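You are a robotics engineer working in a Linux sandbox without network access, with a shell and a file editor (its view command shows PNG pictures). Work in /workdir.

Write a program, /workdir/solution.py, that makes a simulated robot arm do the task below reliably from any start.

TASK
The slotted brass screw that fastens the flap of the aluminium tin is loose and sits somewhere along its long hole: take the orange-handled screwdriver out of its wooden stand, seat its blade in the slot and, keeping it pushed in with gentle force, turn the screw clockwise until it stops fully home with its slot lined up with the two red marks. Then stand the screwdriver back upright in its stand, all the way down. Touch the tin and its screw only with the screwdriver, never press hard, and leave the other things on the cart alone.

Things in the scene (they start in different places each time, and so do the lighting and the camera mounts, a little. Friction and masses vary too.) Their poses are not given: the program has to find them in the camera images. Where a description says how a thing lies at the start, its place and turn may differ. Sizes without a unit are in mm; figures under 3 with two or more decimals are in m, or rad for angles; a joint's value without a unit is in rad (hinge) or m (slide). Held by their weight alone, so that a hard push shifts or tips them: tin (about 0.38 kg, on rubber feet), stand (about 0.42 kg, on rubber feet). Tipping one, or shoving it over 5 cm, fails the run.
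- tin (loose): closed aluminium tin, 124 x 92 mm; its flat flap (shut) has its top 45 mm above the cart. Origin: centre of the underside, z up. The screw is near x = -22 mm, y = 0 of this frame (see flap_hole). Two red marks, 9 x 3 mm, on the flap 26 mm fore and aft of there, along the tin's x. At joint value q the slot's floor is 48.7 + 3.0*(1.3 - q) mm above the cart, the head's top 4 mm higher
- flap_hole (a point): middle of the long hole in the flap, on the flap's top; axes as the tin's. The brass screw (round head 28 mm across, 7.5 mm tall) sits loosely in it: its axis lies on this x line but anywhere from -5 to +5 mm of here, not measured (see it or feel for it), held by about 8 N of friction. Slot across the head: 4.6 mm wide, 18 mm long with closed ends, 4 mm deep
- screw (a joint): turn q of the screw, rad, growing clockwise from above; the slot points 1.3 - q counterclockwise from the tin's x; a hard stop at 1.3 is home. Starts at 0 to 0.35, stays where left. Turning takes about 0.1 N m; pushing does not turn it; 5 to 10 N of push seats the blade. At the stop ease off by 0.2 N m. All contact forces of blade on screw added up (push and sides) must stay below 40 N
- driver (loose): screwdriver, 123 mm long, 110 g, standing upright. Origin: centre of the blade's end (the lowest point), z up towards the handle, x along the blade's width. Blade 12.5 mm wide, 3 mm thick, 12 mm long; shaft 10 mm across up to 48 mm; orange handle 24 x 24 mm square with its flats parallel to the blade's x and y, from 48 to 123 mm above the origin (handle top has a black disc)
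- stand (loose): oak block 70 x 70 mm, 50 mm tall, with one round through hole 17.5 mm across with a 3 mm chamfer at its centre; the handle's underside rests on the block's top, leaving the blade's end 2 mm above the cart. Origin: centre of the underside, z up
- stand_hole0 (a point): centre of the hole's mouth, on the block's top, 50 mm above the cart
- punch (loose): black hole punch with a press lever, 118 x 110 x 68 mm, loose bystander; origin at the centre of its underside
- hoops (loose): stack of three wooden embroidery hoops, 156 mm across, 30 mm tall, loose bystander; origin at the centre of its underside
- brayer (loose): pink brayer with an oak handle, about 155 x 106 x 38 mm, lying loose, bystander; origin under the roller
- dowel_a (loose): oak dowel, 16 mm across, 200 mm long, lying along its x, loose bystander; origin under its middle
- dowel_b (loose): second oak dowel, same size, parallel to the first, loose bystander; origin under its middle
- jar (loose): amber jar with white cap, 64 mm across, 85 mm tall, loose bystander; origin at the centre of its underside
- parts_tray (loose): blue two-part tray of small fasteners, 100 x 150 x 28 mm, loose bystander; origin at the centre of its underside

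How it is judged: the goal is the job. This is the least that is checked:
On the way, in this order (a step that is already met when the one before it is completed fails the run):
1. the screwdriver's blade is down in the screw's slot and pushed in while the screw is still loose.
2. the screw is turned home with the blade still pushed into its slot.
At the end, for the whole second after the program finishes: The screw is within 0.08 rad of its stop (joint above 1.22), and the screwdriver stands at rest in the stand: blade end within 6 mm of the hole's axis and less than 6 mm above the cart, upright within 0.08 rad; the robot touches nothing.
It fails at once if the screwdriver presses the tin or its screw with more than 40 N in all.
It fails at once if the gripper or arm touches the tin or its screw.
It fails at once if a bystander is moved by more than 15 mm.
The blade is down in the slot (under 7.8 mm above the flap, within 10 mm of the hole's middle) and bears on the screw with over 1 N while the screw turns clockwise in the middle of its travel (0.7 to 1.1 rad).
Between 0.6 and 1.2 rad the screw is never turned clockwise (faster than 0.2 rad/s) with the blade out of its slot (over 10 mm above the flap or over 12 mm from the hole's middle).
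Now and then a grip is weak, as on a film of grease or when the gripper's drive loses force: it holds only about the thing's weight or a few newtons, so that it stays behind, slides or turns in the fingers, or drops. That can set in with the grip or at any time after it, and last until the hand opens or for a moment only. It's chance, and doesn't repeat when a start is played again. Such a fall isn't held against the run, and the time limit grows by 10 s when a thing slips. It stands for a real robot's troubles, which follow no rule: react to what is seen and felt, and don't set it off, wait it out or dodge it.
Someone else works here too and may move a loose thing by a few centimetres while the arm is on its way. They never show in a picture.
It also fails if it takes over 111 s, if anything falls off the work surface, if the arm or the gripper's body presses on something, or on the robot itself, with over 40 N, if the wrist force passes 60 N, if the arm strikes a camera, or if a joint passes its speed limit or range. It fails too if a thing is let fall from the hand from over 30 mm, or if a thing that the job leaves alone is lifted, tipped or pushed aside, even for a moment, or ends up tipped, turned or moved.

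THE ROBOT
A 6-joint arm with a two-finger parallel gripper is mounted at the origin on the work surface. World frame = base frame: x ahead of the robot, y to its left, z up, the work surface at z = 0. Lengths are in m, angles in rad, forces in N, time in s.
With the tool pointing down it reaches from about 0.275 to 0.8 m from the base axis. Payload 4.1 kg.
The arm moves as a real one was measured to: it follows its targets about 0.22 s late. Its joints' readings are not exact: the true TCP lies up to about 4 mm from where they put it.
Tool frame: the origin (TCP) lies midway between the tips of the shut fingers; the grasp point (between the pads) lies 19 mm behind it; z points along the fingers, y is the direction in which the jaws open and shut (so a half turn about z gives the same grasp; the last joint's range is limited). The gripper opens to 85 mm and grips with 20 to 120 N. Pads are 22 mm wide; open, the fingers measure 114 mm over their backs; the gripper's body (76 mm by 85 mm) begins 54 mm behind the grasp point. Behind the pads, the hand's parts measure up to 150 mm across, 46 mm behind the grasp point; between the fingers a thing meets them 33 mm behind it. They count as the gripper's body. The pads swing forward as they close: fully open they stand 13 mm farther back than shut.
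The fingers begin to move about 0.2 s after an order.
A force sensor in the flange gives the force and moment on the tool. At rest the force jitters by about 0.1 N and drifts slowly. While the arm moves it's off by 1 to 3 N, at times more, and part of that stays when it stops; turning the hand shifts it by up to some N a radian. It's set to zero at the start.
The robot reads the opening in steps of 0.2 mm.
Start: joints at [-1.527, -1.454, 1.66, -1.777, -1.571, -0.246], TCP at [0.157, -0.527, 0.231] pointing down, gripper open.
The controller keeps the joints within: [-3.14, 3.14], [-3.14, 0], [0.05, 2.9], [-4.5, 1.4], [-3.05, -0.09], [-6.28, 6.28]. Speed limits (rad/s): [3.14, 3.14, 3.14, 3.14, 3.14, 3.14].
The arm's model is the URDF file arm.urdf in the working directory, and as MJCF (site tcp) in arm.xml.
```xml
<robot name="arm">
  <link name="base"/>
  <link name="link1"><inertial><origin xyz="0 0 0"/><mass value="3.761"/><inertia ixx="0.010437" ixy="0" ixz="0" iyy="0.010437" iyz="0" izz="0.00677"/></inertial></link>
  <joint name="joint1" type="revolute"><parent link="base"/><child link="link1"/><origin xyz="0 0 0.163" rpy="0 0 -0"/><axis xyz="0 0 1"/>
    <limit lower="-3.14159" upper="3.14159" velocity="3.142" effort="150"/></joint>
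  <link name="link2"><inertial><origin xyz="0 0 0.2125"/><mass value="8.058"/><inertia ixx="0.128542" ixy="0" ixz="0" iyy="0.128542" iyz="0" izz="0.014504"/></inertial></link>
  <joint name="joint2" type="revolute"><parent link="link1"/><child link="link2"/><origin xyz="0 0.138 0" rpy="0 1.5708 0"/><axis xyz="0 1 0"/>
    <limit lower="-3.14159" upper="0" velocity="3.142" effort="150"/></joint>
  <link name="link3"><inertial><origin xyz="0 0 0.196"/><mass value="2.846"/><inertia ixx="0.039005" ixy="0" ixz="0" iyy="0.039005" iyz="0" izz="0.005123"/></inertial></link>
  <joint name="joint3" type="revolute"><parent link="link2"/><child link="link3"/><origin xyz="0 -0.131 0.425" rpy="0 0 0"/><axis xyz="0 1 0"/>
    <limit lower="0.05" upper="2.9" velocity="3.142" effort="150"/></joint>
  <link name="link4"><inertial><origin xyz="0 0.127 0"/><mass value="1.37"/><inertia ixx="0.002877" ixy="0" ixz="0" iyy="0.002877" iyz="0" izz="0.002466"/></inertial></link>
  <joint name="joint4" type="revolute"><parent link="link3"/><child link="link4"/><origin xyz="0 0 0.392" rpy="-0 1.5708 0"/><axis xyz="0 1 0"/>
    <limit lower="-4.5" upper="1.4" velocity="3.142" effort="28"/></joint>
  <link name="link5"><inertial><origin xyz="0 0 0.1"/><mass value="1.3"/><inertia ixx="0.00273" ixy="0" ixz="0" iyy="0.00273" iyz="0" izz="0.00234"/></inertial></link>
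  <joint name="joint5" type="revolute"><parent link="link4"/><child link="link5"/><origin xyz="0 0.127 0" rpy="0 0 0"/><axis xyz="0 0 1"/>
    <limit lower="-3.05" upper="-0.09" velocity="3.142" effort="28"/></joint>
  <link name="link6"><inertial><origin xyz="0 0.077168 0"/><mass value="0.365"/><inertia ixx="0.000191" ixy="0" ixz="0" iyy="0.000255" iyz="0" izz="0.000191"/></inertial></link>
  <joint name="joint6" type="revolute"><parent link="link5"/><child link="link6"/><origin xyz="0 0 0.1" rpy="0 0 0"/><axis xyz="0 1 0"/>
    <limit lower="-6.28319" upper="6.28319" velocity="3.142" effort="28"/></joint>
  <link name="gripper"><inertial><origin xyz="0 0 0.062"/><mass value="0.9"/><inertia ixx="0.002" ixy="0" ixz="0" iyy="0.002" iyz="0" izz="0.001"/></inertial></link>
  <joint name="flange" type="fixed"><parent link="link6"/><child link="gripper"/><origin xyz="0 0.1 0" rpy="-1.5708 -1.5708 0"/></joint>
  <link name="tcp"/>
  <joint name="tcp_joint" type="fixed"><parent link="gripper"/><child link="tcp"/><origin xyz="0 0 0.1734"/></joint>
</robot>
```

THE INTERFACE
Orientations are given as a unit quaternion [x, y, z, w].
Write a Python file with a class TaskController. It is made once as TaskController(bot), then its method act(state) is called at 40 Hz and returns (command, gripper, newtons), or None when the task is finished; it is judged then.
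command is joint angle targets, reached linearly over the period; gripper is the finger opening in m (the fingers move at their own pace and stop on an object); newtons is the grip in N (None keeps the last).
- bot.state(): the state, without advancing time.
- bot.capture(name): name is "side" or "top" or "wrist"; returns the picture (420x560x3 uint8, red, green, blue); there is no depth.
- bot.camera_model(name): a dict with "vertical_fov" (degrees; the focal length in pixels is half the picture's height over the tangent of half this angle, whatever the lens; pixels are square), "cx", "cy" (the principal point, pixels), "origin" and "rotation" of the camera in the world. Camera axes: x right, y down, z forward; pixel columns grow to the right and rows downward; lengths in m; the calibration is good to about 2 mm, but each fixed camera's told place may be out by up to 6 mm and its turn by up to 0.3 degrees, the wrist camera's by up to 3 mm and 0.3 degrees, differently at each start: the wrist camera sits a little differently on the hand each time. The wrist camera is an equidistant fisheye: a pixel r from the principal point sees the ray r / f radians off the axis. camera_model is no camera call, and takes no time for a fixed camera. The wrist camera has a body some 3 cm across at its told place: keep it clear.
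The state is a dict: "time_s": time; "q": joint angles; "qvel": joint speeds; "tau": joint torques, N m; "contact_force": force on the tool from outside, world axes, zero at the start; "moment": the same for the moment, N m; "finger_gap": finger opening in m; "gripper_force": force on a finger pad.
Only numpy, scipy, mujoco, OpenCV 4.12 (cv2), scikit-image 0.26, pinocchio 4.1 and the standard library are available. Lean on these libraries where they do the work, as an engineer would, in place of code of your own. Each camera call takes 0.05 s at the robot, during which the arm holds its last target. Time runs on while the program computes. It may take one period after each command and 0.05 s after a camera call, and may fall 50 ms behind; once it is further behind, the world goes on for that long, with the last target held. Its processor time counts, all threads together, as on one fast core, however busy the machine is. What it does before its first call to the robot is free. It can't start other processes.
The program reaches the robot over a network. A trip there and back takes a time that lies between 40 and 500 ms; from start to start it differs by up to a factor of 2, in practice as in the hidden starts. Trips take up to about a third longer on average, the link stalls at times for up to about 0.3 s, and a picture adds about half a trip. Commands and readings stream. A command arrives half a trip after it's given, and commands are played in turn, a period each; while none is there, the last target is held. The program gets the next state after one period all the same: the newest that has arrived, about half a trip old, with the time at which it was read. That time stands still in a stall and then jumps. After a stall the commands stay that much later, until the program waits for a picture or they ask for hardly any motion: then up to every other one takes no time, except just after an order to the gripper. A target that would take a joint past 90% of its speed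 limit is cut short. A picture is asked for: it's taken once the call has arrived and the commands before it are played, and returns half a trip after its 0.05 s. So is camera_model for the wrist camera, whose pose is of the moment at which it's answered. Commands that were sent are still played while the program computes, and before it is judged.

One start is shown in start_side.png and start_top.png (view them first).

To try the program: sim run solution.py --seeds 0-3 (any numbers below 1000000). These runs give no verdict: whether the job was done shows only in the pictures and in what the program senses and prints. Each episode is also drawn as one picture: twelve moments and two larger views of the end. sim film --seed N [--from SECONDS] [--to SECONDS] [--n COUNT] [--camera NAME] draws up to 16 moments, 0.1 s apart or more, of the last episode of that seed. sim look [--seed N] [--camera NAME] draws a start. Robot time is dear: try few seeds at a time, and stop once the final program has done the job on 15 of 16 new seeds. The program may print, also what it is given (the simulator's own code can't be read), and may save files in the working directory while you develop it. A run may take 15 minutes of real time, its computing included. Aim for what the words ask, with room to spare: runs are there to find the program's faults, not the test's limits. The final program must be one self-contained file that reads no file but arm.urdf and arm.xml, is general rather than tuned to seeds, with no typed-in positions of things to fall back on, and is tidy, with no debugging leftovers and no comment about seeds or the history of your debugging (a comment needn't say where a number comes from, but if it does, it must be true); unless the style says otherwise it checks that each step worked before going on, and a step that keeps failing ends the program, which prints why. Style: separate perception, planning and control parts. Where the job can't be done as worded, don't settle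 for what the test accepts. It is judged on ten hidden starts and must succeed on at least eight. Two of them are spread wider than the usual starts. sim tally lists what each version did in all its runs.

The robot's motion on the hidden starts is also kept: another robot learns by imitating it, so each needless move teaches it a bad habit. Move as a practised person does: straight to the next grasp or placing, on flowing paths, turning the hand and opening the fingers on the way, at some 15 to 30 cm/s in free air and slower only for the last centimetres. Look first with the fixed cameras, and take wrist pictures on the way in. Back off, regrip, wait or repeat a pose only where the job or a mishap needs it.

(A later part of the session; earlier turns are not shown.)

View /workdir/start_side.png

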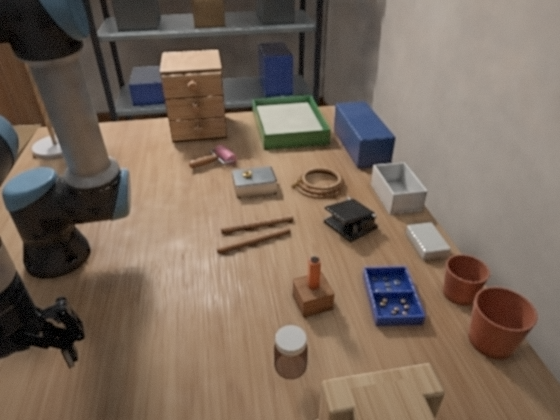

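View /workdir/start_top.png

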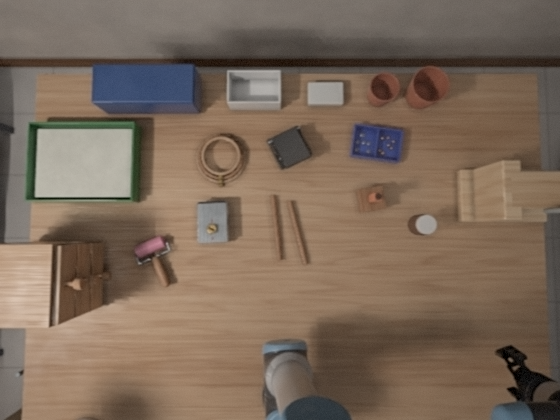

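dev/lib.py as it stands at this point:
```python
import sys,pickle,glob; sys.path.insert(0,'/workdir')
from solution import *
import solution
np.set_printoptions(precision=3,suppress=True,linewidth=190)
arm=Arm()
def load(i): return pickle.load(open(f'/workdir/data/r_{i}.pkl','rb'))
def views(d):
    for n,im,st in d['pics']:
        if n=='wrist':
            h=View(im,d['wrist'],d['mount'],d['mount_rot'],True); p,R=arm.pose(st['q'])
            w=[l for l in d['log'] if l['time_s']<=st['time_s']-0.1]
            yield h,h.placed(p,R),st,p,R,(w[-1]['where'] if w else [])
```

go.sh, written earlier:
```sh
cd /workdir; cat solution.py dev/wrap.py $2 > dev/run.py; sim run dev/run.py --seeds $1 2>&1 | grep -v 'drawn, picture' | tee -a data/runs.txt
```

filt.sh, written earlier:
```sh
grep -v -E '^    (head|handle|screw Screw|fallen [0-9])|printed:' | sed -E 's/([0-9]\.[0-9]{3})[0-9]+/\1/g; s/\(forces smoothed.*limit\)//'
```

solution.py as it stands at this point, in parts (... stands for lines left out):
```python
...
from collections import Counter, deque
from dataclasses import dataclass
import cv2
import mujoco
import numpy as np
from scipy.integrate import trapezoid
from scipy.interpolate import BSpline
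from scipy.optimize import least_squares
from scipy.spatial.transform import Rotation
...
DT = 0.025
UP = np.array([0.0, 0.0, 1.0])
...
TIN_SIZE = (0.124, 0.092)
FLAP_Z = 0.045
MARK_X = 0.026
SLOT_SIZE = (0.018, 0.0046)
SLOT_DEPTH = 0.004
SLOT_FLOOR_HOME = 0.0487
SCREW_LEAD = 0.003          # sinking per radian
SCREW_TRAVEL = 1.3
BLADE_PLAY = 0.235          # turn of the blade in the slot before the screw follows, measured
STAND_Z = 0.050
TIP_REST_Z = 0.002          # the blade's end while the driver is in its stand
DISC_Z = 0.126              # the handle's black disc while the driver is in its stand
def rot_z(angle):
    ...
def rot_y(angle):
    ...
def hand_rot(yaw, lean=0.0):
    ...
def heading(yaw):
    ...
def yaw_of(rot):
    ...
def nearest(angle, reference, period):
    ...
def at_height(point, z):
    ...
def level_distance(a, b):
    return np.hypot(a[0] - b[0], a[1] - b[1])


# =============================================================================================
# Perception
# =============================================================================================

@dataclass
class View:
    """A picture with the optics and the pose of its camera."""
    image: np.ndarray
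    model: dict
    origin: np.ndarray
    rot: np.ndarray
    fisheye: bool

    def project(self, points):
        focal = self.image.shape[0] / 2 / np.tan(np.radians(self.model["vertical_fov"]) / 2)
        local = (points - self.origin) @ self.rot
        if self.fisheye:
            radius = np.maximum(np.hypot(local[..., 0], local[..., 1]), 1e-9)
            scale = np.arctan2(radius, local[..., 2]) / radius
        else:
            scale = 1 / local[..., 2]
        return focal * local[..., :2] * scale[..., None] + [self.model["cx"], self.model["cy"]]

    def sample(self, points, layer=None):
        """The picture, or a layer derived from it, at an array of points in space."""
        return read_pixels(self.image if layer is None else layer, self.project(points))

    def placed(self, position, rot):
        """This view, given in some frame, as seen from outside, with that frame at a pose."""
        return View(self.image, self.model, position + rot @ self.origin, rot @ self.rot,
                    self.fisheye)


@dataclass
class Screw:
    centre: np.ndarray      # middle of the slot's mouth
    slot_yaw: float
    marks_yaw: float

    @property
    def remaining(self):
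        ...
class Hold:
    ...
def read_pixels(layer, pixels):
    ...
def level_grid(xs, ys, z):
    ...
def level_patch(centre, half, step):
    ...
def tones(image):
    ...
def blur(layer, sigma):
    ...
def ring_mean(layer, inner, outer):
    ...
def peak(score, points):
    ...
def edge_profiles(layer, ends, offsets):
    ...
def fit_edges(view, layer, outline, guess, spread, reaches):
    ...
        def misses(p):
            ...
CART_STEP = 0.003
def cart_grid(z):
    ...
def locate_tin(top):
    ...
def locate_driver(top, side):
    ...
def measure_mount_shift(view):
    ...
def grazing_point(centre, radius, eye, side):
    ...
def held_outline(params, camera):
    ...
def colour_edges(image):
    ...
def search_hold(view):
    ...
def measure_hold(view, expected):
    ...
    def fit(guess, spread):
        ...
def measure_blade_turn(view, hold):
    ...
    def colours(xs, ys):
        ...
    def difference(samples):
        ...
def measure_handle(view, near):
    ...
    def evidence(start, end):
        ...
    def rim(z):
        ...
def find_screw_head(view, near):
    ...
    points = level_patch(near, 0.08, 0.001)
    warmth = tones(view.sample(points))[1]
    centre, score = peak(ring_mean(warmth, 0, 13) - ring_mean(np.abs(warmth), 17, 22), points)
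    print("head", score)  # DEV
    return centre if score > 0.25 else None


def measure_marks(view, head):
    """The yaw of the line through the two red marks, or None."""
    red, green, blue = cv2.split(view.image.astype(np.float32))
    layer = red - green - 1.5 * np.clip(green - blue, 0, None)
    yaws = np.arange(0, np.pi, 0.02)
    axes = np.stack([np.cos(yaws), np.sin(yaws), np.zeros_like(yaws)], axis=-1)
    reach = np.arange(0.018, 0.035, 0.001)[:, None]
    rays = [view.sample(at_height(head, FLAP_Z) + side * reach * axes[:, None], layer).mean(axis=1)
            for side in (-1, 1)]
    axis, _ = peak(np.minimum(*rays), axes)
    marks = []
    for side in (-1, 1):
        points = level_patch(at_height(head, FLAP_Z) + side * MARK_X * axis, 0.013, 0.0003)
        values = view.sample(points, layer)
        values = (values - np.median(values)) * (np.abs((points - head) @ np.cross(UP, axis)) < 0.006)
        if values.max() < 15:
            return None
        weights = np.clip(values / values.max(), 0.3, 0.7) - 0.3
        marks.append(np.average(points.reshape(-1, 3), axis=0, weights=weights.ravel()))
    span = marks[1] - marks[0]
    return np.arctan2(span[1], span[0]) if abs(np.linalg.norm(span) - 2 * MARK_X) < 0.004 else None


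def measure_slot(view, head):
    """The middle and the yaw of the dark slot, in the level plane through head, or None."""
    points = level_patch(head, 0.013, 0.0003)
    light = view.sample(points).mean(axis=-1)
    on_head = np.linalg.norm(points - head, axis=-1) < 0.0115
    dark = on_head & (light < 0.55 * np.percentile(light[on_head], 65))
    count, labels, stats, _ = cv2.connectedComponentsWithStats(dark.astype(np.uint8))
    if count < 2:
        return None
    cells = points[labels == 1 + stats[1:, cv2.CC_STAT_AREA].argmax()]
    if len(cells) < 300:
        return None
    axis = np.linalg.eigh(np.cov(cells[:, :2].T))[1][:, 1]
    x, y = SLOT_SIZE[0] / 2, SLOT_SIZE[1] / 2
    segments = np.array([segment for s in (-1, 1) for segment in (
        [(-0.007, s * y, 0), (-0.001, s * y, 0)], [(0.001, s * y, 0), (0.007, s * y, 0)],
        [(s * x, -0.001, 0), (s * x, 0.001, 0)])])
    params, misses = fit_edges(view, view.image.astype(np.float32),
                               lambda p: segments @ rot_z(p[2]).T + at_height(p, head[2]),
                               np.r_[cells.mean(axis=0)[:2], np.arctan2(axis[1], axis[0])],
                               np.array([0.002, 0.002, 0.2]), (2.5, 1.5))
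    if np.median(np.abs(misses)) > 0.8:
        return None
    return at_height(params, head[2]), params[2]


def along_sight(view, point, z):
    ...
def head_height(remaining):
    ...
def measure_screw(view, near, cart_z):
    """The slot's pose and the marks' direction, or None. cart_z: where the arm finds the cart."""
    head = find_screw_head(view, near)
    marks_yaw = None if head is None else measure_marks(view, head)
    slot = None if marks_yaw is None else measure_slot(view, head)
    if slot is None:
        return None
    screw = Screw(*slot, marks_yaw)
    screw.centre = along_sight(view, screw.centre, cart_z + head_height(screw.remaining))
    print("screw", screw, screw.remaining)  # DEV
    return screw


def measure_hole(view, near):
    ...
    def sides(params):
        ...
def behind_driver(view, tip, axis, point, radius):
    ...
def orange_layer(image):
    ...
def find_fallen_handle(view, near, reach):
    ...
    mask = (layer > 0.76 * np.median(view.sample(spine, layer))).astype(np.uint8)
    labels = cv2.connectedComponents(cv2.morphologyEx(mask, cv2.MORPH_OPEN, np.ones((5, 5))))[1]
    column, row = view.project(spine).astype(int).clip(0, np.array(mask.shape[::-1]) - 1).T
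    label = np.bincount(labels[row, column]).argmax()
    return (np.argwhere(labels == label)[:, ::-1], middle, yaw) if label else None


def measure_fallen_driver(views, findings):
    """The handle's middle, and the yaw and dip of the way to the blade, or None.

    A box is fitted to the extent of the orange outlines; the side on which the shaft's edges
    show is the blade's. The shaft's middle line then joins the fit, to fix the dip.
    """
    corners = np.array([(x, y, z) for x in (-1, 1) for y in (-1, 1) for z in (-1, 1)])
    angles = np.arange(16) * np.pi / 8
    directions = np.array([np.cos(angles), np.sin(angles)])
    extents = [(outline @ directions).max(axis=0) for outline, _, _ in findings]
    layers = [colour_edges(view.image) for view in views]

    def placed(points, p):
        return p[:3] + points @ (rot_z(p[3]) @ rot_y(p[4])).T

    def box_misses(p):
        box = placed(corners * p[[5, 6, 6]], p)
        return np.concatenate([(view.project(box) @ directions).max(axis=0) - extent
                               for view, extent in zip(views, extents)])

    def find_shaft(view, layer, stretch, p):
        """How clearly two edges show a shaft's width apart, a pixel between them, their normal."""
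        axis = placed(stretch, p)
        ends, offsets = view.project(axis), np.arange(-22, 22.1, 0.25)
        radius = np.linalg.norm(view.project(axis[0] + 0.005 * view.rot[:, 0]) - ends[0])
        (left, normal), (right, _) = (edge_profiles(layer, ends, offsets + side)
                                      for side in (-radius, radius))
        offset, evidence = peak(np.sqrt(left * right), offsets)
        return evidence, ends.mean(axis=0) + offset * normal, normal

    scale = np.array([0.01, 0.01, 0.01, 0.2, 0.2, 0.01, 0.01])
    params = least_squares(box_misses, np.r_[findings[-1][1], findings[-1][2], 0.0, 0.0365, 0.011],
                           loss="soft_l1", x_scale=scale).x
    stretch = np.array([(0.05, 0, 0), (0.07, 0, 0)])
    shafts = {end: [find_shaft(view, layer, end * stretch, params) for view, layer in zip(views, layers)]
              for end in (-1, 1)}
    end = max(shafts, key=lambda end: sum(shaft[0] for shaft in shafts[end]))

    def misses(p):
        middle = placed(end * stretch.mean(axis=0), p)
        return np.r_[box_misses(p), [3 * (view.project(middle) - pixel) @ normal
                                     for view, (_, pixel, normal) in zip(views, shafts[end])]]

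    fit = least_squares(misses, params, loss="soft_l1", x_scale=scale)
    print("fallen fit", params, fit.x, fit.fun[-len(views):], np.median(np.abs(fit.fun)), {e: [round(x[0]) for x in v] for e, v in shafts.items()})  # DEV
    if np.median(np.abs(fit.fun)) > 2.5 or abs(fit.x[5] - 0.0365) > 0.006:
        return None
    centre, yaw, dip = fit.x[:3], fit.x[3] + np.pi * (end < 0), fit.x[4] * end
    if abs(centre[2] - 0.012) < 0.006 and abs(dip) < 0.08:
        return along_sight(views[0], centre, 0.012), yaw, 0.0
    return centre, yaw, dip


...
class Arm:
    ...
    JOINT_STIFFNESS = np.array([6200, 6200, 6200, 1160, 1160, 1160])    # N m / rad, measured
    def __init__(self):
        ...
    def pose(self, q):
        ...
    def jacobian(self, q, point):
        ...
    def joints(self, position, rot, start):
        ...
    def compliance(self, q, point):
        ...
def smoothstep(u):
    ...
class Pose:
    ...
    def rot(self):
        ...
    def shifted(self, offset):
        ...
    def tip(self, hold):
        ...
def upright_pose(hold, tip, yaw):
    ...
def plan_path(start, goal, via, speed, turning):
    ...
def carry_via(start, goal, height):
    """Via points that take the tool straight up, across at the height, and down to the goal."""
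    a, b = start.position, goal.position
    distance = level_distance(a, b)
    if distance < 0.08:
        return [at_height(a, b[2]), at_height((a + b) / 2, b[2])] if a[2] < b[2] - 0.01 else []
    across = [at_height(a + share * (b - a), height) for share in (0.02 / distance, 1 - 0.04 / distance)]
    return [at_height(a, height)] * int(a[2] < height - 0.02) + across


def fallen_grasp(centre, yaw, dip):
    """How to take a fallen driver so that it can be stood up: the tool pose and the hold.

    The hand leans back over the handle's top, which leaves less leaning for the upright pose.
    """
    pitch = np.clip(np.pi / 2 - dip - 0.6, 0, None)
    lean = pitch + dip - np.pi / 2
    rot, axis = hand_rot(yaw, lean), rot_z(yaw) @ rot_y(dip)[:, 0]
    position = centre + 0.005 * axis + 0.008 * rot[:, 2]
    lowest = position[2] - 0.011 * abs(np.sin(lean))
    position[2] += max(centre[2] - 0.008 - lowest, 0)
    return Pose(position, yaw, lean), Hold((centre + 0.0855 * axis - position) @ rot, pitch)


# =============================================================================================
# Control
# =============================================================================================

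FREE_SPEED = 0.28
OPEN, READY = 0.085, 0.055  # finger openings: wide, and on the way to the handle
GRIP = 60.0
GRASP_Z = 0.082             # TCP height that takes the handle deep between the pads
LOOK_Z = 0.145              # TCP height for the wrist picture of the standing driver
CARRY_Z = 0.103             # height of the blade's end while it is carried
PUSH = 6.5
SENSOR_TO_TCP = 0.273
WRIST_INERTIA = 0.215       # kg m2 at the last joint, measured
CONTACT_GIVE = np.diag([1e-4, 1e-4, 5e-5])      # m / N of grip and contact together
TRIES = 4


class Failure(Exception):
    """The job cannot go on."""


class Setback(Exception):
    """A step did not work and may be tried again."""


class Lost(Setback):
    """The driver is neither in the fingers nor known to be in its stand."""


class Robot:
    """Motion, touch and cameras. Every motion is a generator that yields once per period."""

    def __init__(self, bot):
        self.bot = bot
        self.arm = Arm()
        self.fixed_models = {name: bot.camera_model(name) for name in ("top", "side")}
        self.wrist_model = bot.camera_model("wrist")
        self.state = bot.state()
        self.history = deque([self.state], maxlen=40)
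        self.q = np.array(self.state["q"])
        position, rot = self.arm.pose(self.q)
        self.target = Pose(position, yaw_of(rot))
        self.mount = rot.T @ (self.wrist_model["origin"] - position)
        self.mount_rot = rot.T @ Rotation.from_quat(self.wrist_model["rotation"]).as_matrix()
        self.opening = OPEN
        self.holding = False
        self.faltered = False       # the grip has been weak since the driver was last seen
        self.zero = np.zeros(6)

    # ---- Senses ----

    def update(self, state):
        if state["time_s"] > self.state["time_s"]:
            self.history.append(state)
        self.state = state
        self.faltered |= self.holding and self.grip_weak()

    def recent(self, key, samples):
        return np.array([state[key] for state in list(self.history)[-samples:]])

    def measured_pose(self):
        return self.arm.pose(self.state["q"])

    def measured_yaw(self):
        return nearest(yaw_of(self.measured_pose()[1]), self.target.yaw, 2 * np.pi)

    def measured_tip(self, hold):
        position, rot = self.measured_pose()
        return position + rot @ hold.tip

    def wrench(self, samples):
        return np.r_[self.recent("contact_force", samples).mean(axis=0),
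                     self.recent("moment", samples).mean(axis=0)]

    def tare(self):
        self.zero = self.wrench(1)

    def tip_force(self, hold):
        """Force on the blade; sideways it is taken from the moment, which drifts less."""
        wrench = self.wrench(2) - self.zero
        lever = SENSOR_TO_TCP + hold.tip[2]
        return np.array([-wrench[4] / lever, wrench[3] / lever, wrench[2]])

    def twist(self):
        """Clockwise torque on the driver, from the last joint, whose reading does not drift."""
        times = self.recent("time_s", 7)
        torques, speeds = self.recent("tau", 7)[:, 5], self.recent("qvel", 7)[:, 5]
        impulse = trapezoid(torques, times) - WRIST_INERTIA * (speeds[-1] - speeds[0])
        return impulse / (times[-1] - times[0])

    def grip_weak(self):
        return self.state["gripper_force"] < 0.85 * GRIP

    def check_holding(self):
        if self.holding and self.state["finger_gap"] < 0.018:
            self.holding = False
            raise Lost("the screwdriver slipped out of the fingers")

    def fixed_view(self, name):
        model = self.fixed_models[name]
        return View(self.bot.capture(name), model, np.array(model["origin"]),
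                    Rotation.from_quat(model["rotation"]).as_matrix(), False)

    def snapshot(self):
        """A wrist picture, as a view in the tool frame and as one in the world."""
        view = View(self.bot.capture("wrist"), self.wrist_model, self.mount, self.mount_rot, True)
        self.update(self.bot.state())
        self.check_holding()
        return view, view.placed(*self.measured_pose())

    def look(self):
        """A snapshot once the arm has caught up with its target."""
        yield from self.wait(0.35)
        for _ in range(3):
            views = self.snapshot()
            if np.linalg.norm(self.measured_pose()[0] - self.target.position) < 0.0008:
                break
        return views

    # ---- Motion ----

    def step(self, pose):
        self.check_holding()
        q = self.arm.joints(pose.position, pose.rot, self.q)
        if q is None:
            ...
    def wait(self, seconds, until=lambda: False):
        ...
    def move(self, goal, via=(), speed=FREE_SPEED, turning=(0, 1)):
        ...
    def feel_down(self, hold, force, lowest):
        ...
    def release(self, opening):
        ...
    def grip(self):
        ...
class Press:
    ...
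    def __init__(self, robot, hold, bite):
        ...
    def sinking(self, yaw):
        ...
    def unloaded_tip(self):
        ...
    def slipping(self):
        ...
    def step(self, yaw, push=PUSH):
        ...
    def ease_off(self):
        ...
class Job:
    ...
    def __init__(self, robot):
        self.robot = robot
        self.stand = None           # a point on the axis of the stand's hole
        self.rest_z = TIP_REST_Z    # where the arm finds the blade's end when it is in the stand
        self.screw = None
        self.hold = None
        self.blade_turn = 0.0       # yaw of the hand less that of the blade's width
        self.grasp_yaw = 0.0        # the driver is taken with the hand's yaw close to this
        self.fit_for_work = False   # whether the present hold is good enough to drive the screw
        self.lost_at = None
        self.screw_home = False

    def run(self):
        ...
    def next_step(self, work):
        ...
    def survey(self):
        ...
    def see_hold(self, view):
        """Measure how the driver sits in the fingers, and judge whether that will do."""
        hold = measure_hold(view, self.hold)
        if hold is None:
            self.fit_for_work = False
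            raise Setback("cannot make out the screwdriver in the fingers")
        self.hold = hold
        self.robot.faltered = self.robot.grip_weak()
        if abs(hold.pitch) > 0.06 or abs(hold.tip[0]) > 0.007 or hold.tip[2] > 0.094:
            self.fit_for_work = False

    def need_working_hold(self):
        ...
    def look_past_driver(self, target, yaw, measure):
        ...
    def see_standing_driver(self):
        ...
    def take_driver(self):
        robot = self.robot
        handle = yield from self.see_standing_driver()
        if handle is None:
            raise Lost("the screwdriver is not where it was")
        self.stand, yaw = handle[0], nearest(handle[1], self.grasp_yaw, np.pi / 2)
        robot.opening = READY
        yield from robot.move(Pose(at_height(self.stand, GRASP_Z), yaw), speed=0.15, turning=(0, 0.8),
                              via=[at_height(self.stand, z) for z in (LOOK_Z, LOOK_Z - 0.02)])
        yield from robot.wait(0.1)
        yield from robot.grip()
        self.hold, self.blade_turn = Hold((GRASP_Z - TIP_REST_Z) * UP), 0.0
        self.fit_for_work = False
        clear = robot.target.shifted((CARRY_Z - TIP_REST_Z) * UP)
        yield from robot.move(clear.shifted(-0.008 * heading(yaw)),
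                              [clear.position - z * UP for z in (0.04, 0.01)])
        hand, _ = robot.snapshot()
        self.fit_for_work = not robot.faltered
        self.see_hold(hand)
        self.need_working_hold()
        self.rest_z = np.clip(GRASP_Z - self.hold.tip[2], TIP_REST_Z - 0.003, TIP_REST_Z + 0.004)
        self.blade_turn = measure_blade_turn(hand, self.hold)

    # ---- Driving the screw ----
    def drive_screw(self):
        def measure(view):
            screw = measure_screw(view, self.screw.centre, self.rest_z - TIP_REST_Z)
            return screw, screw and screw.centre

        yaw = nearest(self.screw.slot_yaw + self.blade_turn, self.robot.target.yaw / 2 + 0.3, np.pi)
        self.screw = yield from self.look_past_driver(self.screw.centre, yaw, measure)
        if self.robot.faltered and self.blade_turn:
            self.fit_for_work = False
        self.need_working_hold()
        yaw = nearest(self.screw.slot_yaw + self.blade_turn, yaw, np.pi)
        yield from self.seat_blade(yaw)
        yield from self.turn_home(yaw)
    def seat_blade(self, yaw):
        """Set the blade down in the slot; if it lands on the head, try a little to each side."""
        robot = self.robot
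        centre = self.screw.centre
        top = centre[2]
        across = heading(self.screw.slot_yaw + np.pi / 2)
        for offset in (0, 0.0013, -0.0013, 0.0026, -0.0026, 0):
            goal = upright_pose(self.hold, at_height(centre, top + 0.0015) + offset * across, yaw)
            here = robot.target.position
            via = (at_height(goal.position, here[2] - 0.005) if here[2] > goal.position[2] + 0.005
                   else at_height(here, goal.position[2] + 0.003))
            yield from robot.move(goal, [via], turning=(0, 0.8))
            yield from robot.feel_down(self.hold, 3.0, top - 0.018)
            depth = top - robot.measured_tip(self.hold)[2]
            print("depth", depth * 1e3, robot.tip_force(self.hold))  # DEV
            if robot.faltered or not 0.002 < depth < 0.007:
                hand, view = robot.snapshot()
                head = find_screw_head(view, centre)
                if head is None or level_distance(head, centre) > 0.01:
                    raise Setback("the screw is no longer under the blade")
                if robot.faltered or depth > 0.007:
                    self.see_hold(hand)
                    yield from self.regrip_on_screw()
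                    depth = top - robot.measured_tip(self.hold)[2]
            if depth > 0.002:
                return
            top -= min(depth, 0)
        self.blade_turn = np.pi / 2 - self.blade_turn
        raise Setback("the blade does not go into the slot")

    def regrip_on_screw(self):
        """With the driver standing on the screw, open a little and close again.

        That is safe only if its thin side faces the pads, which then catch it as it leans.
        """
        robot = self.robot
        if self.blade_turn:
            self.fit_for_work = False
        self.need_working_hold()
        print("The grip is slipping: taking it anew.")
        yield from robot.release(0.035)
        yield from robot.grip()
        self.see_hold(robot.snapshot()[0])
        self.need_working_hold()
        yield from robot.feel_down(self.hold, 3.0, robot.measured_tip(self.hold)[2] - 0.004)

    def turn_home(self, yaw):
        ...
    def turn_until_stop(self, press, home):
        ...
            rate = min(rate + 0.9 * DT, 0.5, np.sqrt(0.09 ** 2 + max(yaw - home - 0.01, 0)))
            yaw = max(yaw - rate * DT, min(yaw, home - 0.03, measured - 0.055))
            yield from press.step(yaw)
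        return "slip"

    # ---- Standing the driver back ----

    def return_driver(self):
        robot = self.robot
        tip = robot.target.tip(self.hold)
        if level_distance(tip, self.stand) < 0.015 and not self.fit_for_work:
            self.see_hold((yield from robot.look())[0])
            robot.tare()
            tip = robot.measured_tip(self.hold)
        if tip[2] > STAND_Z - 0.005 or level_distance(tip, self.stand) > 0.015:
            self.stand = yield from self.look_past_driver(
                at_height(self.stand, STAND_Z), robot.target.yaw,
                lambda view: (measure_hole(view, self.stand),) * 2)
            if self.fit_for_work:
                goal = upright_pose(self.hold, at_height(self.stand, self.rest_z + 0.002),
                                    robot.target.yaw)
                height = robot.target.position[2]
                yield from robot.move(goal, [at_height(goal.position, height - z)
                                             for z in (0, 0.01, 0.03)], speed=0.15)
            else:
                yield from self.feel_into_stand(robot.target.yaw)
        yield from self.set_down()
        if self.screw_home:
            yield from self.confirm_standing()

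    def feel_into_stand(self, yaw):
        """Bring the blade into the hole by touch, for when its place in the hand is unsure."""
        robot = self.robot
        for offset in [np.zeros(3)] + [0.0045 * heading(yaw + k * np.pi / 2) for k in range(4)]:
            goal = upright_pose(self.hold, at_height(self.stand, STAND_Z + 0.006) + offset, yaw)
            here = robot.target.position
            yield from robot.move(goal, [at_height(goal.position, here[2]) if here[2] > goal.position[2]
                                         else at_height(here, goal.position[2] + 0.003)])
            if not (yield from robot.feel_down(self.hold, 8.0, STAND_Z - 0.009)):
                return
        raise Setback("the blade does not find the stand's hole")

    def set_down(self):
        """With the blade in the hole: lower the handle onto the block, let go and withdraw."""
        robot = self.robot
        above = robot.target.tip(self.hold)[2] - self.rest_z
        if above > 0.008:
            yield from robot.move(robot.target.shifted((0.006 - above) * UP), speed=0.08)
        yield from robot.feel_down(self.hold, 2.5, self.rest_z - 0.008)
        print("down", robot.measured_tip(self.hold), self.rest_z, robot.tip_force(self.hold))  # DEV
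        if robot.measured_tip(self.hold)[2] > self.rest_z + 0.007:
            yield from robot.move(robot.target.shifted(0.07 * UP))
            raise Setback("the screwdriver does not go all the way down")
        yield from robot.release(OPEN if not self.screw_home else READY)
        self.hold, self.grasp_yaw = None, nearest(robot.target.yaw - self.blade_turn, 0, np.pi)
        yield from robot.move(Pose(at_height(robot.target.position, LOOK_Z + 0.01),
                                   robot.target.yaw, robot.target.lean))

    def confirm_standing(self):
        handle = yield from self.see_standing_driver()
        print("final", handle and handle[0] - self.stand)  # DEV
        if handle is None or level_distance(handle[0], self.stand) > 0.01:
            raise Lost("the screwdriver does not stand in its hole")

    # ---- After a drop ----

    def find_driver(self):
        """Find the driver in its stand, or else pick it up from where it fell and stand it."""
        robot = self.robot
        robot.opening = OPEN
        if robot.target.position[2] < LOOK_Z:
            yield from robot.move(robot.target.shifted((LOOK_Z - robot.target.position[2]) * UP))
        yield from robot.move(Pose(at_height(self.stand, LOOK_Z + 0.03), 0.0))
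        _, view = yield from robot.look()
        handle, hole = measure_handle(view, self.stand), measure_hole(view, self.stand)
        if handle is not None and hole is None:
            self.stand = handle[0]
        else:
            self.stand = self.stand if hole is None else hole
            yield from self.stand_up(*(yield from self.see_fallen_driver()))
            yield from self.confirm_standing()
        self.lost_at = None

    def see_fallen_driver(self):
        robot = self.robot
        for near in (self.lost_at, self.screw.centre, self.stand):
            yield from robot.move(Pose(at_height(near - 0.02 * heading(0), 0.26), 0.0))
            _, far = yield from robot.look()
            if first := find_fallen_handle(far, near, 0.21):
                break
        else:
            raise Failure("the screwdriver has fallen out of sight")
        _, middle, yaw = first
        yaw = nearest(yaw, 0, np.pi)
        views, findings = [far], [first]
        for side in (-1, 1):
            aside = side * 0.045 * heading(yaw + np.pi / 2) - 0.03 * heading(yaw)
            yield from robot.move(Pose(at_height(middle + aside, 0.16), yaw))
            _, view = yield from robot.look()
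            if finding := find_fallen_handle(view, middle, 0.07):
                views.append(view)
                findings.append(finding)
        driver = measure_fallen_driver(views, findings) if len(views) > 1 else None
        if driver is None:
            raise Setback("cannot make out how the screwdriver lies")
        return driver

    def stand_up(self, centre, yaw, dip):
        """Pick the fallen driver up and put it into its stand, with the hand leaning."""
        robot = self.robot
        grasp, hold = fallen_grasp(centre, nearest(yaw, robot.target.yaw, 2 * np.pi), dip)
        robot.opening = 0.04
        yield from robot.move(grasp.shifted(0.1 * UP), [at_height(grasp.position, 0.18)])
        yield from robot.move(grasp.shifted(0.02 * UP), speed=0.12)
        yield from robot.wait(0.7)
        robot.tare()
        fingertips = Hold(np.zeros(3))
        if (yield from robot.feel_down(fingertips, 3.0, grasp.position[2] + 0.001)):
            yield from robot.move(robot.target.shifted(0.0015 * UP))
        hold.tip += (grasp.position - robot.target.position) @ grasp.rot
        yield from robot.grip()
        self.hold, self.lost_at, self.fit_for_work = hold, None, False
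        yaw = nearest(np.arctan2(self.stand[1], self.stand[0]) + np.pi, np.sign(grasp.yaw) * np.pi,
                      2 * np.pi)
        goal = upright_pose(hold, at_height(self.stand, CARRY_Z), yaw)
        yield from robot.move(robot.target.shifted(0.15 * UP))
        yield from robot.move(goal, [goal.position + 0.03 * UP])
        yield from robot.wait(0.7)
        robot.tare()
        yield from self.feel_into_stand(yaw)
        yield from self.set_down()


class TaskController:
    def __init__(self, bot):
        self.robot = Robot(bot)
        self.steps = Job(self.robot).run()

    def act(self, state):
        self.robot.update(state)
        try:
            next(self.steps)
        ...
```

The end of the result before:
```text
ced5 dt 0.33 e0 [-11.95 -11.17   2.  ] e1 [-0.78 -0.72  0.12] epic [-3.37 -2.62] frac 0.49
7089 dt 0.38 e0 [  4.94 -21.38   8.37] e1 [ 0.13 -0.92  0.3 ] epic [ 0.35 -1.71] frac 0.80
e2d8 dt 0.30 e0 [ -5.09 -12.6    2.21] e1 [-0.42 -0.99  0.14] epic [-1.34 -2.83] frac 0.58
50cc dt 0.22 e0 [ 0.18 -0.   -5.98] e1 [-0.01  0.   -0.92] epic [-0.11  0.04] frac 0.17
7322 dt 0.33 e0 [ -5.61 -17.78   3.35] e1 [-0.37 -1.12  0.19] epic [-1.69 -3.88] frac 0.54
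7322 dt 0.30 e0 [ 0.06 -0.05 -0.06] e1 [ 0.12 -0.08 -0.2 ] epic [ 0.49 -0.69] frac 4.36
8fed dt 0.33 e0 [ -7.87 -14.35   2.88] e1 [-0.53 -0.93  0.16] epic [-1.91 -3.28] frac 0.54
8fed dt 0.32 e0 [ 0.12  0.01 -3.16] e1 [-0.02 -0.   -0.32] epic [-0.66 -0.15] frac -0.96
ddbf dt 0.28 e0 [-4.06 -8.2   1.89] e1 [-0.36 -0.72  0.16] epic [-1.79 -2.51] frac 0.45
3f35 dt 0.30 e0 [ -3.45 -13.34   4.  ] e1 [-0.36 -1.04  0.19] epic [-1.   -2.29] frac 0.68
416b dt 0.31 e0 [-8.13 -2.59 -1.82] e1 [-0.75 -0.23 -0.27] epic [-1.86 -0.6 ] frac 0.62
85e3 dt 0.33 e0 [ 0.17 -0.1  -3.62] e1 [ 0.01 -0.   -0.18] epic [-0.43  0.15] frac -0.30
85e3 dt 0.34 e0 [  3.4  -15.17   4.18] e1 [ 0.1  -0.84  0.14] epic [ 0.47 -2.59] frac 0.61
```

```bash
cd /workdir; python3 - <<'E'
s=open('solution.py').read()
def rep(a,b):
    global s
    assert s.count(a)==1,(s.count(a),a)
    s=s.replace(a,b)
def cut(a,b,new):
    global s
    i=s.index(a); j=s.index(b,i); s=s[:i]+new+s[j:]
cut("    def snapshot(self):","    # ---- Motion ----",'''    def lag(self):
        return np.linalg.norm(self.measured_pose()[0] - self.target.position)

    def snapshot(self):
        """A wrist picture, as a view in the tool frame and as one in the world.

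        The arm is still closing in on its target, exponentially, and the exposure falls a
        little past halfway between the readings before and after the call.
        """
        offset, lag = self.state["q"] - self.q, self.lag()
        view = View(self.bot.capture("wrist"), self.wrist_model, self.mount, self.mount_rot, True)
        self.update(self.bot.state())
        self.check_holding()
        left = min(self.lag() / max(lag, 1e-6), 1.0) ** 0.55
        return view, view.placed(*self.arm.pose(self.q + left * offset))

    def look(self):
        """A snapshot once the arm has nearly caught up with its target."""
        yield from self.wait(0.2)
        yield from self.wait(0.6, until=lambda: self.lag() < 0.005)
        return self.snapshot()

''')
# marks
cut("def measure_marks(","def measure_slot",'''def mark_layer(image):
    """Bright where the picture is red, but not where it is orange or brass."""
    red, green, blue = cv2.split(image.astype(np.float32))
    return red - green - 1.5 * np.clip(green - blue, 0, None)


def measure_marks(view, head):
    """The middles of the two red marks, or None."""
    layer = mark_layer(view.image)
    centre = at_height(head, FLAP_Z)
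    axes = np.array([heading(yaw) for yaw in np.arange(0, np.pi, 0.02)])
    reach = np.arange(0.018, 0.035, 0.001)[:, None]
    rays = [view.sample(centre + side * reach * axes[:, None], layer).mean(axis=1) for side in (-1, 1)]
    axis, _ = peak(np.minimum(*rays), axes)
    marks = []
    for side in (-1, 1):
        points = level_patch(centre + side * MARK_X * axis, 0.013, 0.0003)
        values = view.sample(points, layer)
        on_line = np.abs((points - centre) @ np.cross(UP, axis)) < 0.006
        values = (values - np.median(values)) * on_line
        if values.max() < 15:
            return None
        weights = np.clip(values / values.max(), 0.3, 0.7) - 0.3
        marks.append(np.average(points.reshape(-1, 3), axis=0, weights=weights.ravel()))
    return marks if abs(np.linalg.norm(marks[1] - marks[0]) - 2 * MARK_X) < 0.004 else None


def mark_shows(view, mark):
    """Whether a red mark is seen at the place."""
    values = view.sample(level_patch(mark, 0.01, 0.001), mark_layer(view.image))
    return values[8:13, 8:13].max() > np.median(values) + 15


''')
rep('''    marks_yaw: float

''','''    marks_yaw: float
    marks: tuple = ()

''')
rep('''    marks_yaw = None if head is None else measure_marks(view, head)
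    slot = None if marks_yaw is None else measure_slot(view, head)
''','''    marks = None if head is None else measure_marks(view, head)
    slot = None if marks is None else measure_slot(view, head)
''')
rep("    screw = Screw(*slot, marks_yaw)\n","    span = marks[1] - marks[0]\n    screw = Screw(*slot, np.arctan2(span[1], span[0]), tuple(marks))\n")
rep('print("screw", screw, screw.remaining)','print("screw", screw.centre, screw.slot_yaw, screw.remaining)')
rep('''                head = find_screw_head(view, centre)
                if head is None or level_distance(head, centre) > 0.01:
                    raise Setback("the screw is no longer under the blade")
''','''                if not any(mark_shows(view, mark) for mark in self.screw.marks):
                    raise Setback("the tin has been moved")
''')
rep("for offset in (0, 0.0013, -0.0013, 0.0026, -0.0026, 0):","for offset in (0, -0.0018, 0.0018):")
rep("        centre = self.screw.centre\n","        centre = self.screw.centre + hand_rot(yaw) @ AIM_TRIM\n")
rep("SENSOR_TO_TCP = 0.273\n","AIM_TRIM = np.array([-0.0003, -0.0005, 0.0])    # mean miss of the wrist camera's aim, measured\nSENSOR_TO_TCP = 0.273\n")
rep("            top -= min(depth, 0)\n","")
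rep('''        self.hold = hold
        self.robot.faltered =''','''        slide = hold.tip[2] - self.hold.tip[2]
        if abs(slide) < 0.003 and not self.robot.faltered:
            self.rest_z -= slide    # the picture has changed, the driver's true place has not
        self.hold = hold
        self.robot.faltered =''')
rep("        self.rest_z = np.clip(GRASP_Z - self.hold.tip[2], TIP_REST_Z - 0.003, TIP_REST_Z + 0.004)\n","")
rep("        self.fit_for_work = False\n        clear =","        self.rest_z, self.fit_for_work = TIP_REST_Z, False\n        clear =")
rep('''        self.need_working_hold()
        yield from robot.release(0.035)
        yield from robot.grip()
        self.see_hold(robot.snapshot()[0])
''' if False else '''        yield from robot.grip()
        self.see_hold(robot.snapshot()[0])
''','''        yield from robot.grip()
        robot.faltered = True
        self.see_hold(robot.snapshot()[0])
''')
# fallen grasp
cut("def fallen_grasp(","# ====",'''def fallen_grasp(centre, yaw, dip, offset):
    """How to take a fallen driver, offset towards its blade: the tool pose and the hold.

    The hand leans back a little over the handle's top, so that it need not lie level to hold
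    the driver upright; the wrist camera is then on its upper side.
    """
    pitch = -np.clip(np.pi / 2 - dip - 0.4, 0, 1.2)
    lean = np.pi / 2 - dip + pitch
    hand_yaw = nearest(yaw + np.pi, 0, 2 * np.pi)
    rot, axis = hand_rot(hand_yaw, lean), rot_z(yaw) @ rot_y(dip)[:, 0]
    gripped = centre + offset * axis
    position = gripped + 0.008 * rot[:, 2]
    position[2] = max(position[2], gripped[2] - 0.0095 + 0.011 * np.sin(lean))
    return Pose(position, hand_yaw, lean), Hold((centre + 0.0855 * axis - position) @ rot, pitch)


def finger_room(grasp):
    """Points at the height of the tin's flap that the fingers sweep on their way to a grasp."""
    spots = level_grid(np.linspace(-0.012, 0.028, 5), np.r_[-0.045:-0.02:3j, 0.02:0.045:3j], 0.0)
    return at_height(grasp.position, FLAP_Z) + spots @ rot_z(grasp.yaw).T


''')
rep("def measure_fallen_driver(",'''def on_grey(views, points):
    """Which of the points lie on something grey, such as the tin, in every view."""
    warmths = [tones(view.image)[1] for view in views]
    return np.all([view.sample(points, warmth) < 0.5 * np.median(warmth)
                   for view, warmth in zip(views, warmths)], axis=0)


def measure_fallen_driver(''')
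cut("    def return_driver(self):","    def feel_into_stand",'''    def return_driver(self):
        robot = self.robot
        if level_distance(robot.target.tip(self.hold), self.stand) < 0.015 and not self.leaning():
            self.see_hold((yield from robot.look())[0])
            robot.tare()
        tip = robot.target.tip(self.hold)
        if tip[2] > STAND_Z - 0.005 or level_distance(tip, self.stand) > 0.015:
            yield from self.enter_leaning() if self.leaning() else self.enter_stand()
        yield from self.set_down()
        if self.screw_home:
            yield from self.confirm_standing()

    def leaning(self):
        """Whether the driver lies across the fingers, where the wrist camera is of no help."""
        return self.hold.pitch < -0.7

    def enter_stand(self):
        """Find the hole anew, as the stand may have been moved, and bring the blade into it."""
        robot = self.robot
        yaw = robot.target.yaw
        self.stand = yield from self.look_past_driver(
            at_height(self.stand, STAND_Z), yaw, lambda view: (measure_hole(view, self.stand),) * 2)
        if not self.fit_for_work:
            yield from self.feel_into_stand(yaw)
            return
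        goal = upright_pose(self.hold, at_height(self.stand, self.rest_z + 0.0015), yaw)
        height = robot.target.position[2]
        yield from robot.move(goal, [at_height(goal.position, height - z) for z in (0, 0.01, 0.03)],
                              speed=0.15)

    def enter_leaning(self):
        """Right a driver that was picked up lying, with the wrist clear of the arm's base."""
        robot = self.robot
        yaw = np.arctan2(self.stand[1], self.stand[0]) + np.copysign(0.7, self.stand[1])
        goal = upright_pose(self.hold, at_height(self.stand, CARRY_Z), yaw)
        yield from robot.move(robot.target.shifted((0.17 - robot.target.position[2]) * UP))
        yield from robot.move(goal, [goal.position + 0.03 * UP])
        yield from robot.wait(0.7)
        robot.tare()
        yield from self.feel_into_stand(yaw)

''')
rep("[2] > self.rest_z + 0.007:","[2] > self.rest_z + 0.015:")
cut("    def find_driver(self):","class TaskController",'''    def find_driver(self):
        """Find the driver in its stand, or else pick it up from where it fell."""
        robot = self.robot
        robot.opening = OPEN
        goal = Pose(at_height(self.stand, LOOK_Z + 0.03), 0.0)
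        yield from robot.move(goal, carry_via(robot.target, goal, goal.position[2]), turning=(0.2, 1))
        _, view = yield from robot.look()
        handle, hole = measure_handle(view, self.stand), measure_hole(view, self.stand)
        if handle is not None and (hole is None or level_distance(handle[0], hole) < 0.04):
            self.stand = handle[0]
        else:
            self.stand = self.stand if hole is None else hole
            yield from self.pick_up(*(yield from self.see_fallen_driver()))
        self.lost_at = None

    def see_fallen_driver(self):
        """Search from high up, then measure from two sides. Returns the views and the pose."""
        robot = self.robot
        for near in (self.lost_at, self.screw.centre, self.stand):
            yield from robot.move(Pose(at_height(near - 0.02 * heading(0), 0.26), 0.0))
            _, far = yield from robot.look()
            if first := find_fallen_handle(far, near, 0.21):
                break
        else:
            raise Failure("the screwdriver has fallen out of sight")
        _, middle, yaw = first
        yaw = nearest(yaw, 0, np.pi)
        views, findings = [far], [first]
        for side in (-1, 1):
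            aside = side * 0.045 * heading(yaw + np.pi / 2) - 0.03 * heading(yaw)
            yield from robot.move(Pose(at_height(middle + aside, 0.16), yaw))
            _, view = yield from robot.look()
            if finding := find_fallen_handle(view, middle, 0.07):
                views.append(view)
                findings.append(finding)
        driver = measure_fallen_driver(views, findings) if len(views) > 1 else None
        if driver is None:
            raise Setback("cannot make out how the screwdriver lies")
        return views, driver

    def pick_up(self, views, driver):
        """Take the fallen driver where the fingers have the most room, feeling the way down."""
        robot = self.robot

        def crowding(grasp):
            room = finger_room(grasp)
            tin = on_grey(views, room).sum() if grasp.position[2] < FLAP_Z else 0
            return tin, np.sum(np.linalg.norm((room - self.stand)[..., :2], axis=-1) < 0.047)

        grasp, hold = min((fallen_grasp(*driver, offset) for offset in (0, -0.015, 0.015)),
                          key=lambda option: crowding(option[0]))
        tin, stand = crowding(grasp)
        if tin:
            raise Failure("the screwdriver lies too close to the tin to be taken without touching it")
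        robot.opening = 0.04
        yield from robot.move(grasp.shifted(0.1 * UP), [at_height(grasp.position, 0.18)])
        yield from robot.move(grasp.shifted((0.05 if stand else 0.018) * UP), speed=0.12)
        yield from robot.wait(0.7)
        robot.tare()
        if (yield from robot.feel_down(Hold(np.zeros(3)), 3.0, grasp.position[2] + 0.001)):
            yield from robot.move(robot.target.shifted(0.001 * UP))
        short = robot.target.position - grasp.position
        if short[2] > 0.012:
            yield from robot.move(robot.target.shifted(0.06 * UP))
            raise Failure("there is no room for the fingers beside the fallen screwdriver")
        yield from robot.grip()
        self.hold, self.fit_for_work = Hold(hold.tip - short @ grasp.rot, hold.pitch), False
        self.rest_z = TIP_REST_Z


''')
rep("    distance = level_distance(a, b)\n    if distance < 0.08:","    distance = level_distance(a, b)\n    if distance < 0.08:")
open('solution.py','w').write(s)
E
cd dev; python3 - <<'E'
from lib import *
g,h=fallen_grasp(np.array([.5,0,.012]),1.,0,0); print(g,h)
for st in ([.46,.07],[.45,.25],[.5,-.2],[.68,.2],[.68,-.05],[.42,-.1]):
    yaw=np.arctan2(st[1],st[0])+np.copysign(.7,st[1]); goal=upright_pose(h,np.array([*st,.002]),yaw)
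    q=np.array([0,-1.3,1.9,-2.15,-1.57,0.]); a=Pose(np.array([.5,0,.17]),0,.4)
    for p in plan_path(a,goal,[],.28,(0,1)): q=arm.joints(p.position,p.rot,q)
    arm.pose(q); print(st,q,arm.data.xpos[4:7].ravel())
E
cd ..; bash dev/go.sh 24-27 dev/drop.py | bash dev/filt.sh
```

```text
Pose(position=array([0.502, 0.003, 0.007]), yaw=-2.141592653589793, lean=np.float64(0.3999999999999999)) Hold(tip=array([-0.078,  0.   ,  0.027]), pitch=np.float64(-1.1707963267948966))
[0.46, 0.07] [-0.804 -1.409  2.661 -2.627 -0.408 -1.783] [ 0.138 -0.133  0.21   0.229 -0.045  0.21   0.297 -0.115  0.191]
[0.45, 0.25] [-0.324 -1.223  2.555 -2.996 -0.402 -1.47 ] [ 0.227 -0.069  0.182  0.268  0.051  0.182  0.362  0.02   0.191]
[0.5, -0.2] [-0.31  -0.894  2.354 -4.07  -2.267  0.361] [ 0.297 -0.088  0.105  0.336  0.033  0.105  0.384  0.018  0.191]
[0.68, 0.2] [-0.259 -0.857  1.982 -3.343 -0.51  -0.857] [ 0.434 -0.108  0.131  0.467  0.015  0.131  0.544 -0.006  0.191]
[0.68, -0.05] [-0.023 -0.792  1.965 -3.79  -2.25   0.348] [ 0.451 -0.004  0.104  0.454  0.123  0.104  0.504  0.122  0.191]
[0.42, -0.1] [-0.135 -0.886  2.618 -4.328 -2.292  0.381] [ 0.205 -0.021  0.105  0.222  0.105  0.105  0.273  0.098  0.191]
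seed 24: ran (61.83 s, 0.16 s of it while the program computed)
  peaks : {'wrist_N': 21.27, 'joint_speed': 0.52}; upsets: ['tin was moved 35 mm at 9.1 s']
    ID 416b
    hold [-0.290 -0.556 81.095  4.794] 0.092 0.229
    blade 8.084 3.186
    drive_screw: the grip went weak
    INJECT drop drive_screw 8.566
    drive_screw: the screwdriver slipped out of the fingers
    hole [0.430 0.215  0.05  ] 0.121 [ 50.301  72.472 103.553  104.672] [0.414 0.428 0.815 0.6   ] [-0.273 -0.884]
    fallen fit [ 0.548 -0.139  0.012  1.936 -0.003  0.034  0.010] [ 0.547 -0.139  0.011  1.980 -0.024  0.035   0.010] [-0.001  -9.440 -1.629] 0.895 {-1: [6, 4, 6], 1: [27, 23, 25]}
    return_driver: the grip went weak
    down [0.429 0.214 0.004] 0.002 [0.572 2.379 2.951 ]
    hold [ 1.180 -0.390 80.587  0.119 ] 0.063 0.221
    blade 9.552 3.165
    hold [ 1.174 -0.557 80.928  1.751] 0.118 0.200
    hold [ 1.460 -0.432 80.784  3.107] 0.166 0.262
    screw [ 0.528 -0.237  0.055 ] 1.027 1.016
    depth 3.789 [-0.557  0.398  4.002]
    stop -0.047 -0.096 0.113 0.078 53.183
    hold [ 0.957 -0.358 81.182  1.976] 0.244 0.260
    hole [0.430 0.214 0.05  ] 0.104 [ 49.745 104.247 134.713 137.339] [1.823 0.580 1.810 0.718] [ 0.645 -0.605]
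    down [0.431  0.214 0.001] 0.000 [-2.307 -0.654  7.875]
    final [0.001 0.     0.076 ]
    The screw is home and the screwdriver is back in its stand.
seed 25: ran (89.97 s, 0.64 s of it while the program computed)
  peaks : {'wrist_N': 6.34, 'joint_speed': 0.79}
    ID 85e3
    hold [-0.239 -0.350 80.659  2.997] 0.188 0.283
    blade 9.921 4.986
    INJECT drop drive_screw 8.033
    drive_screw: the grip went weak
    drive_screw: the screwdriver slipped out of the fingers
    hole [ 0.61  -0.205  0.05 ] 0.053 [26.706 71.758 81.774 88.812] [1.052 0.403 0.311 0.736] [-1.770 -1.766]
    fallen fit [0.613 0.123 0.017  1.567 0.007 0.035 0.010] [ 0.614  0.122  0.018  1.505 -0.075  0.035  0.010] [ 7.534 26.849  0.583] 1.025 {-1: [19, 16, 17], 1: [24, 26, 24]}
    down [ 0.608 -0.206  0.006] 0.002 [ 1.117 -1.863  2.843]
    take_driver: the screwdriver is not where it was
    hole [ 0.617 -0.226  0.05  ] 0.010 [14.952 15.390 25.884  36.771] [ 1.709 -2.323   0.152 -1.350] [ 2.716 -0.822]
    fallen fit [ 0.613  -0.216  0.092  1.820  0.074  0.014  0.012] [ 0.613  -0.217  0.094  2.021  0.183   0.013  0.012] [  0.899 -12.766  36.673 ] 2.112 {-1: [3, 3, 2], 1: [3, 10, 3]}
    find_driver: cannot make out how the screwdriver lies
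    hole [ 0.616 -0.224  0.05  ] 0.013 [15.165 17.529 24.712 30.559] [ 0.045  0.645  -1.963  0.656] [1.978 4.256]
    fallen fit [ 0.614 -0.216  0.093 -0.129 -0.231  0.008  0.015] [ 0.613 -0.215  0.088  0.004 -0.057  0.011  0.015] [21.541   0.391 -0.582] 2.334 {-1: [1, 1, 1], 1: [1, 1, 1]}
    find_driver: cannot make out how the screwdriver lies
    hole [ 0.615 -0.224  0.05  ] 0.011 [13.268 15.294 24.868  25.464 ] [ 0.720 -1.377   0.319 -2.008] [ 2.946 -0.311]
    fallen fit [ 0.614 -0.216  0.094  -0.141 -0.205   0.008  0.015] [ 0.614 -0.216  0.091 -0.126 -0.255  0.008  0.015] [27.426 -1.907  0.058] 2.884 {-1: [1, 1, 1], 1: [1, 1, 1]}
    find_driver: cannot make out how the screwdriver lies
    hole [ 0.615 -0.224  0.05  ] 0.012 [15.486 17.262 25.503 28.105] [ 0.061  0.370 -0.427  0.084] [2.804  4.614]
    fallen fit [ 0.612 -0.217  0.095  1.371  0.235  0.011  0.014 ] [ 0.612 -0.217  0.092  1.351  0.134  0.012  0.013] [ 64.871 -52.042   0.381] 3.106 {-1: [3, 2, 3], 1: [2, 2, 2]}
    find_driver: cannot make out how the screwdriver lies
    Giving up: find_driver keeps failing: cannot make out how the screwdriver lies
seed 26: ran (59.68 s, 0.17 s of it while the program computed)
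  peaks : {'wrist_N': 9.95, 'joint_speed': 0.66}
    ID af84
    hold [-0.270 -0.364 80.733  0.790] 0.091 0.203
    blade 10.320 3.864
    hold [-0.218 -0.333 80.875  2.202] 0.113 0.250
    screw [0.530 0.246 0.055] 1.410 1.238
    depth 0.565 [-0.266 -0.384  2.    ]
    depth 0.139 [-1.195 -0.185  4.180]
    depth 0.074 [-0.781 -0.218  4.232]
    drive_screw: the blade does not go into the slot
    hold [-0.152 -0.201 80.639  0.868 ] 0.195 0.419
    screw [0.530 0.245 0.055] 1.380 1.209
    depth -0.058 [-0.895 -0.275  4.014]
    depth -0.054 [-1.095 -0.301  4.228]
    depth -0.040 [-0.761 -0.326  4.266]
    drive_screw: the blade does not go into the slot
    hold [-0.169 -0.233 80.586  0.873 ] 0.130 0.267
    screw [0.529 0.243 0.055] 1.396 1.224
    depth 3.792 [-1.007 -0.223  4.041]
    stop -0.043 -0.090 0.108 0.077 29.491
    INJECT drop return_driver 30.675
    return_driver: the grip went weak
    return_driver: the screwdriver slipped out of the fingers
    hole [ 0.618 -0.120  0.05  ] 0.045 [29.626 35.369 65.114 88.182] [ 0.388 -0.068  0.621 -0.164 ] [-1.183 -0.700]
    fallen fit [ 0.545  -0.094   0.013  0.337 -0.004  0.035  0.010] [ 0.545 -0.093  0.014  0.328  -0.013  0.035  0.010] [0.609 0.177 0.012] 0.618 {-1: [20, 21, 20], 1: [4, 3, 3]}
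    down [ 0.617  -0.121  0.003] 0.002 [ 1.157 -1.542  3.452]
    final [ 0.000 -0.000  0.076 ]
    The screw is home and the screwdriver is back in its stand.
seed 27: ran (26.13 s, 0.13 s of it while the program computed)
  peaks : {'wrist_N': 11.47, 'joint_speed': 0.54}; upsets: ['tin was moved 32 mm at 3.3 s']
    ID 1aca
    hold [ 0.205 -0.403 81.469  9.671] 0.227 0.441
    blade 7.948 3.428
    hold [ 0.709 -0.428 81.074 10.967] 0.124 0.178
    screw [ 0.558 -0.019  0.055] 1.057 1.191
    depth 3.669 [-1.369  0.308   4.826]
    stop -0.047 -0.090 0.109 0.078 16.45
    INJECT drop return_driver 17.608
    return_driver: the screwdriver slipped out of the fingers
    hole [0.475 0.065 0.05 ] 0.081 [20.778 31.902 54.263 84.181] [-0.857 -0.059 -0.874 -0.066] [-0.285   0.676]
    Giving up: the screwdriver has fallen out of sight
4 run
```

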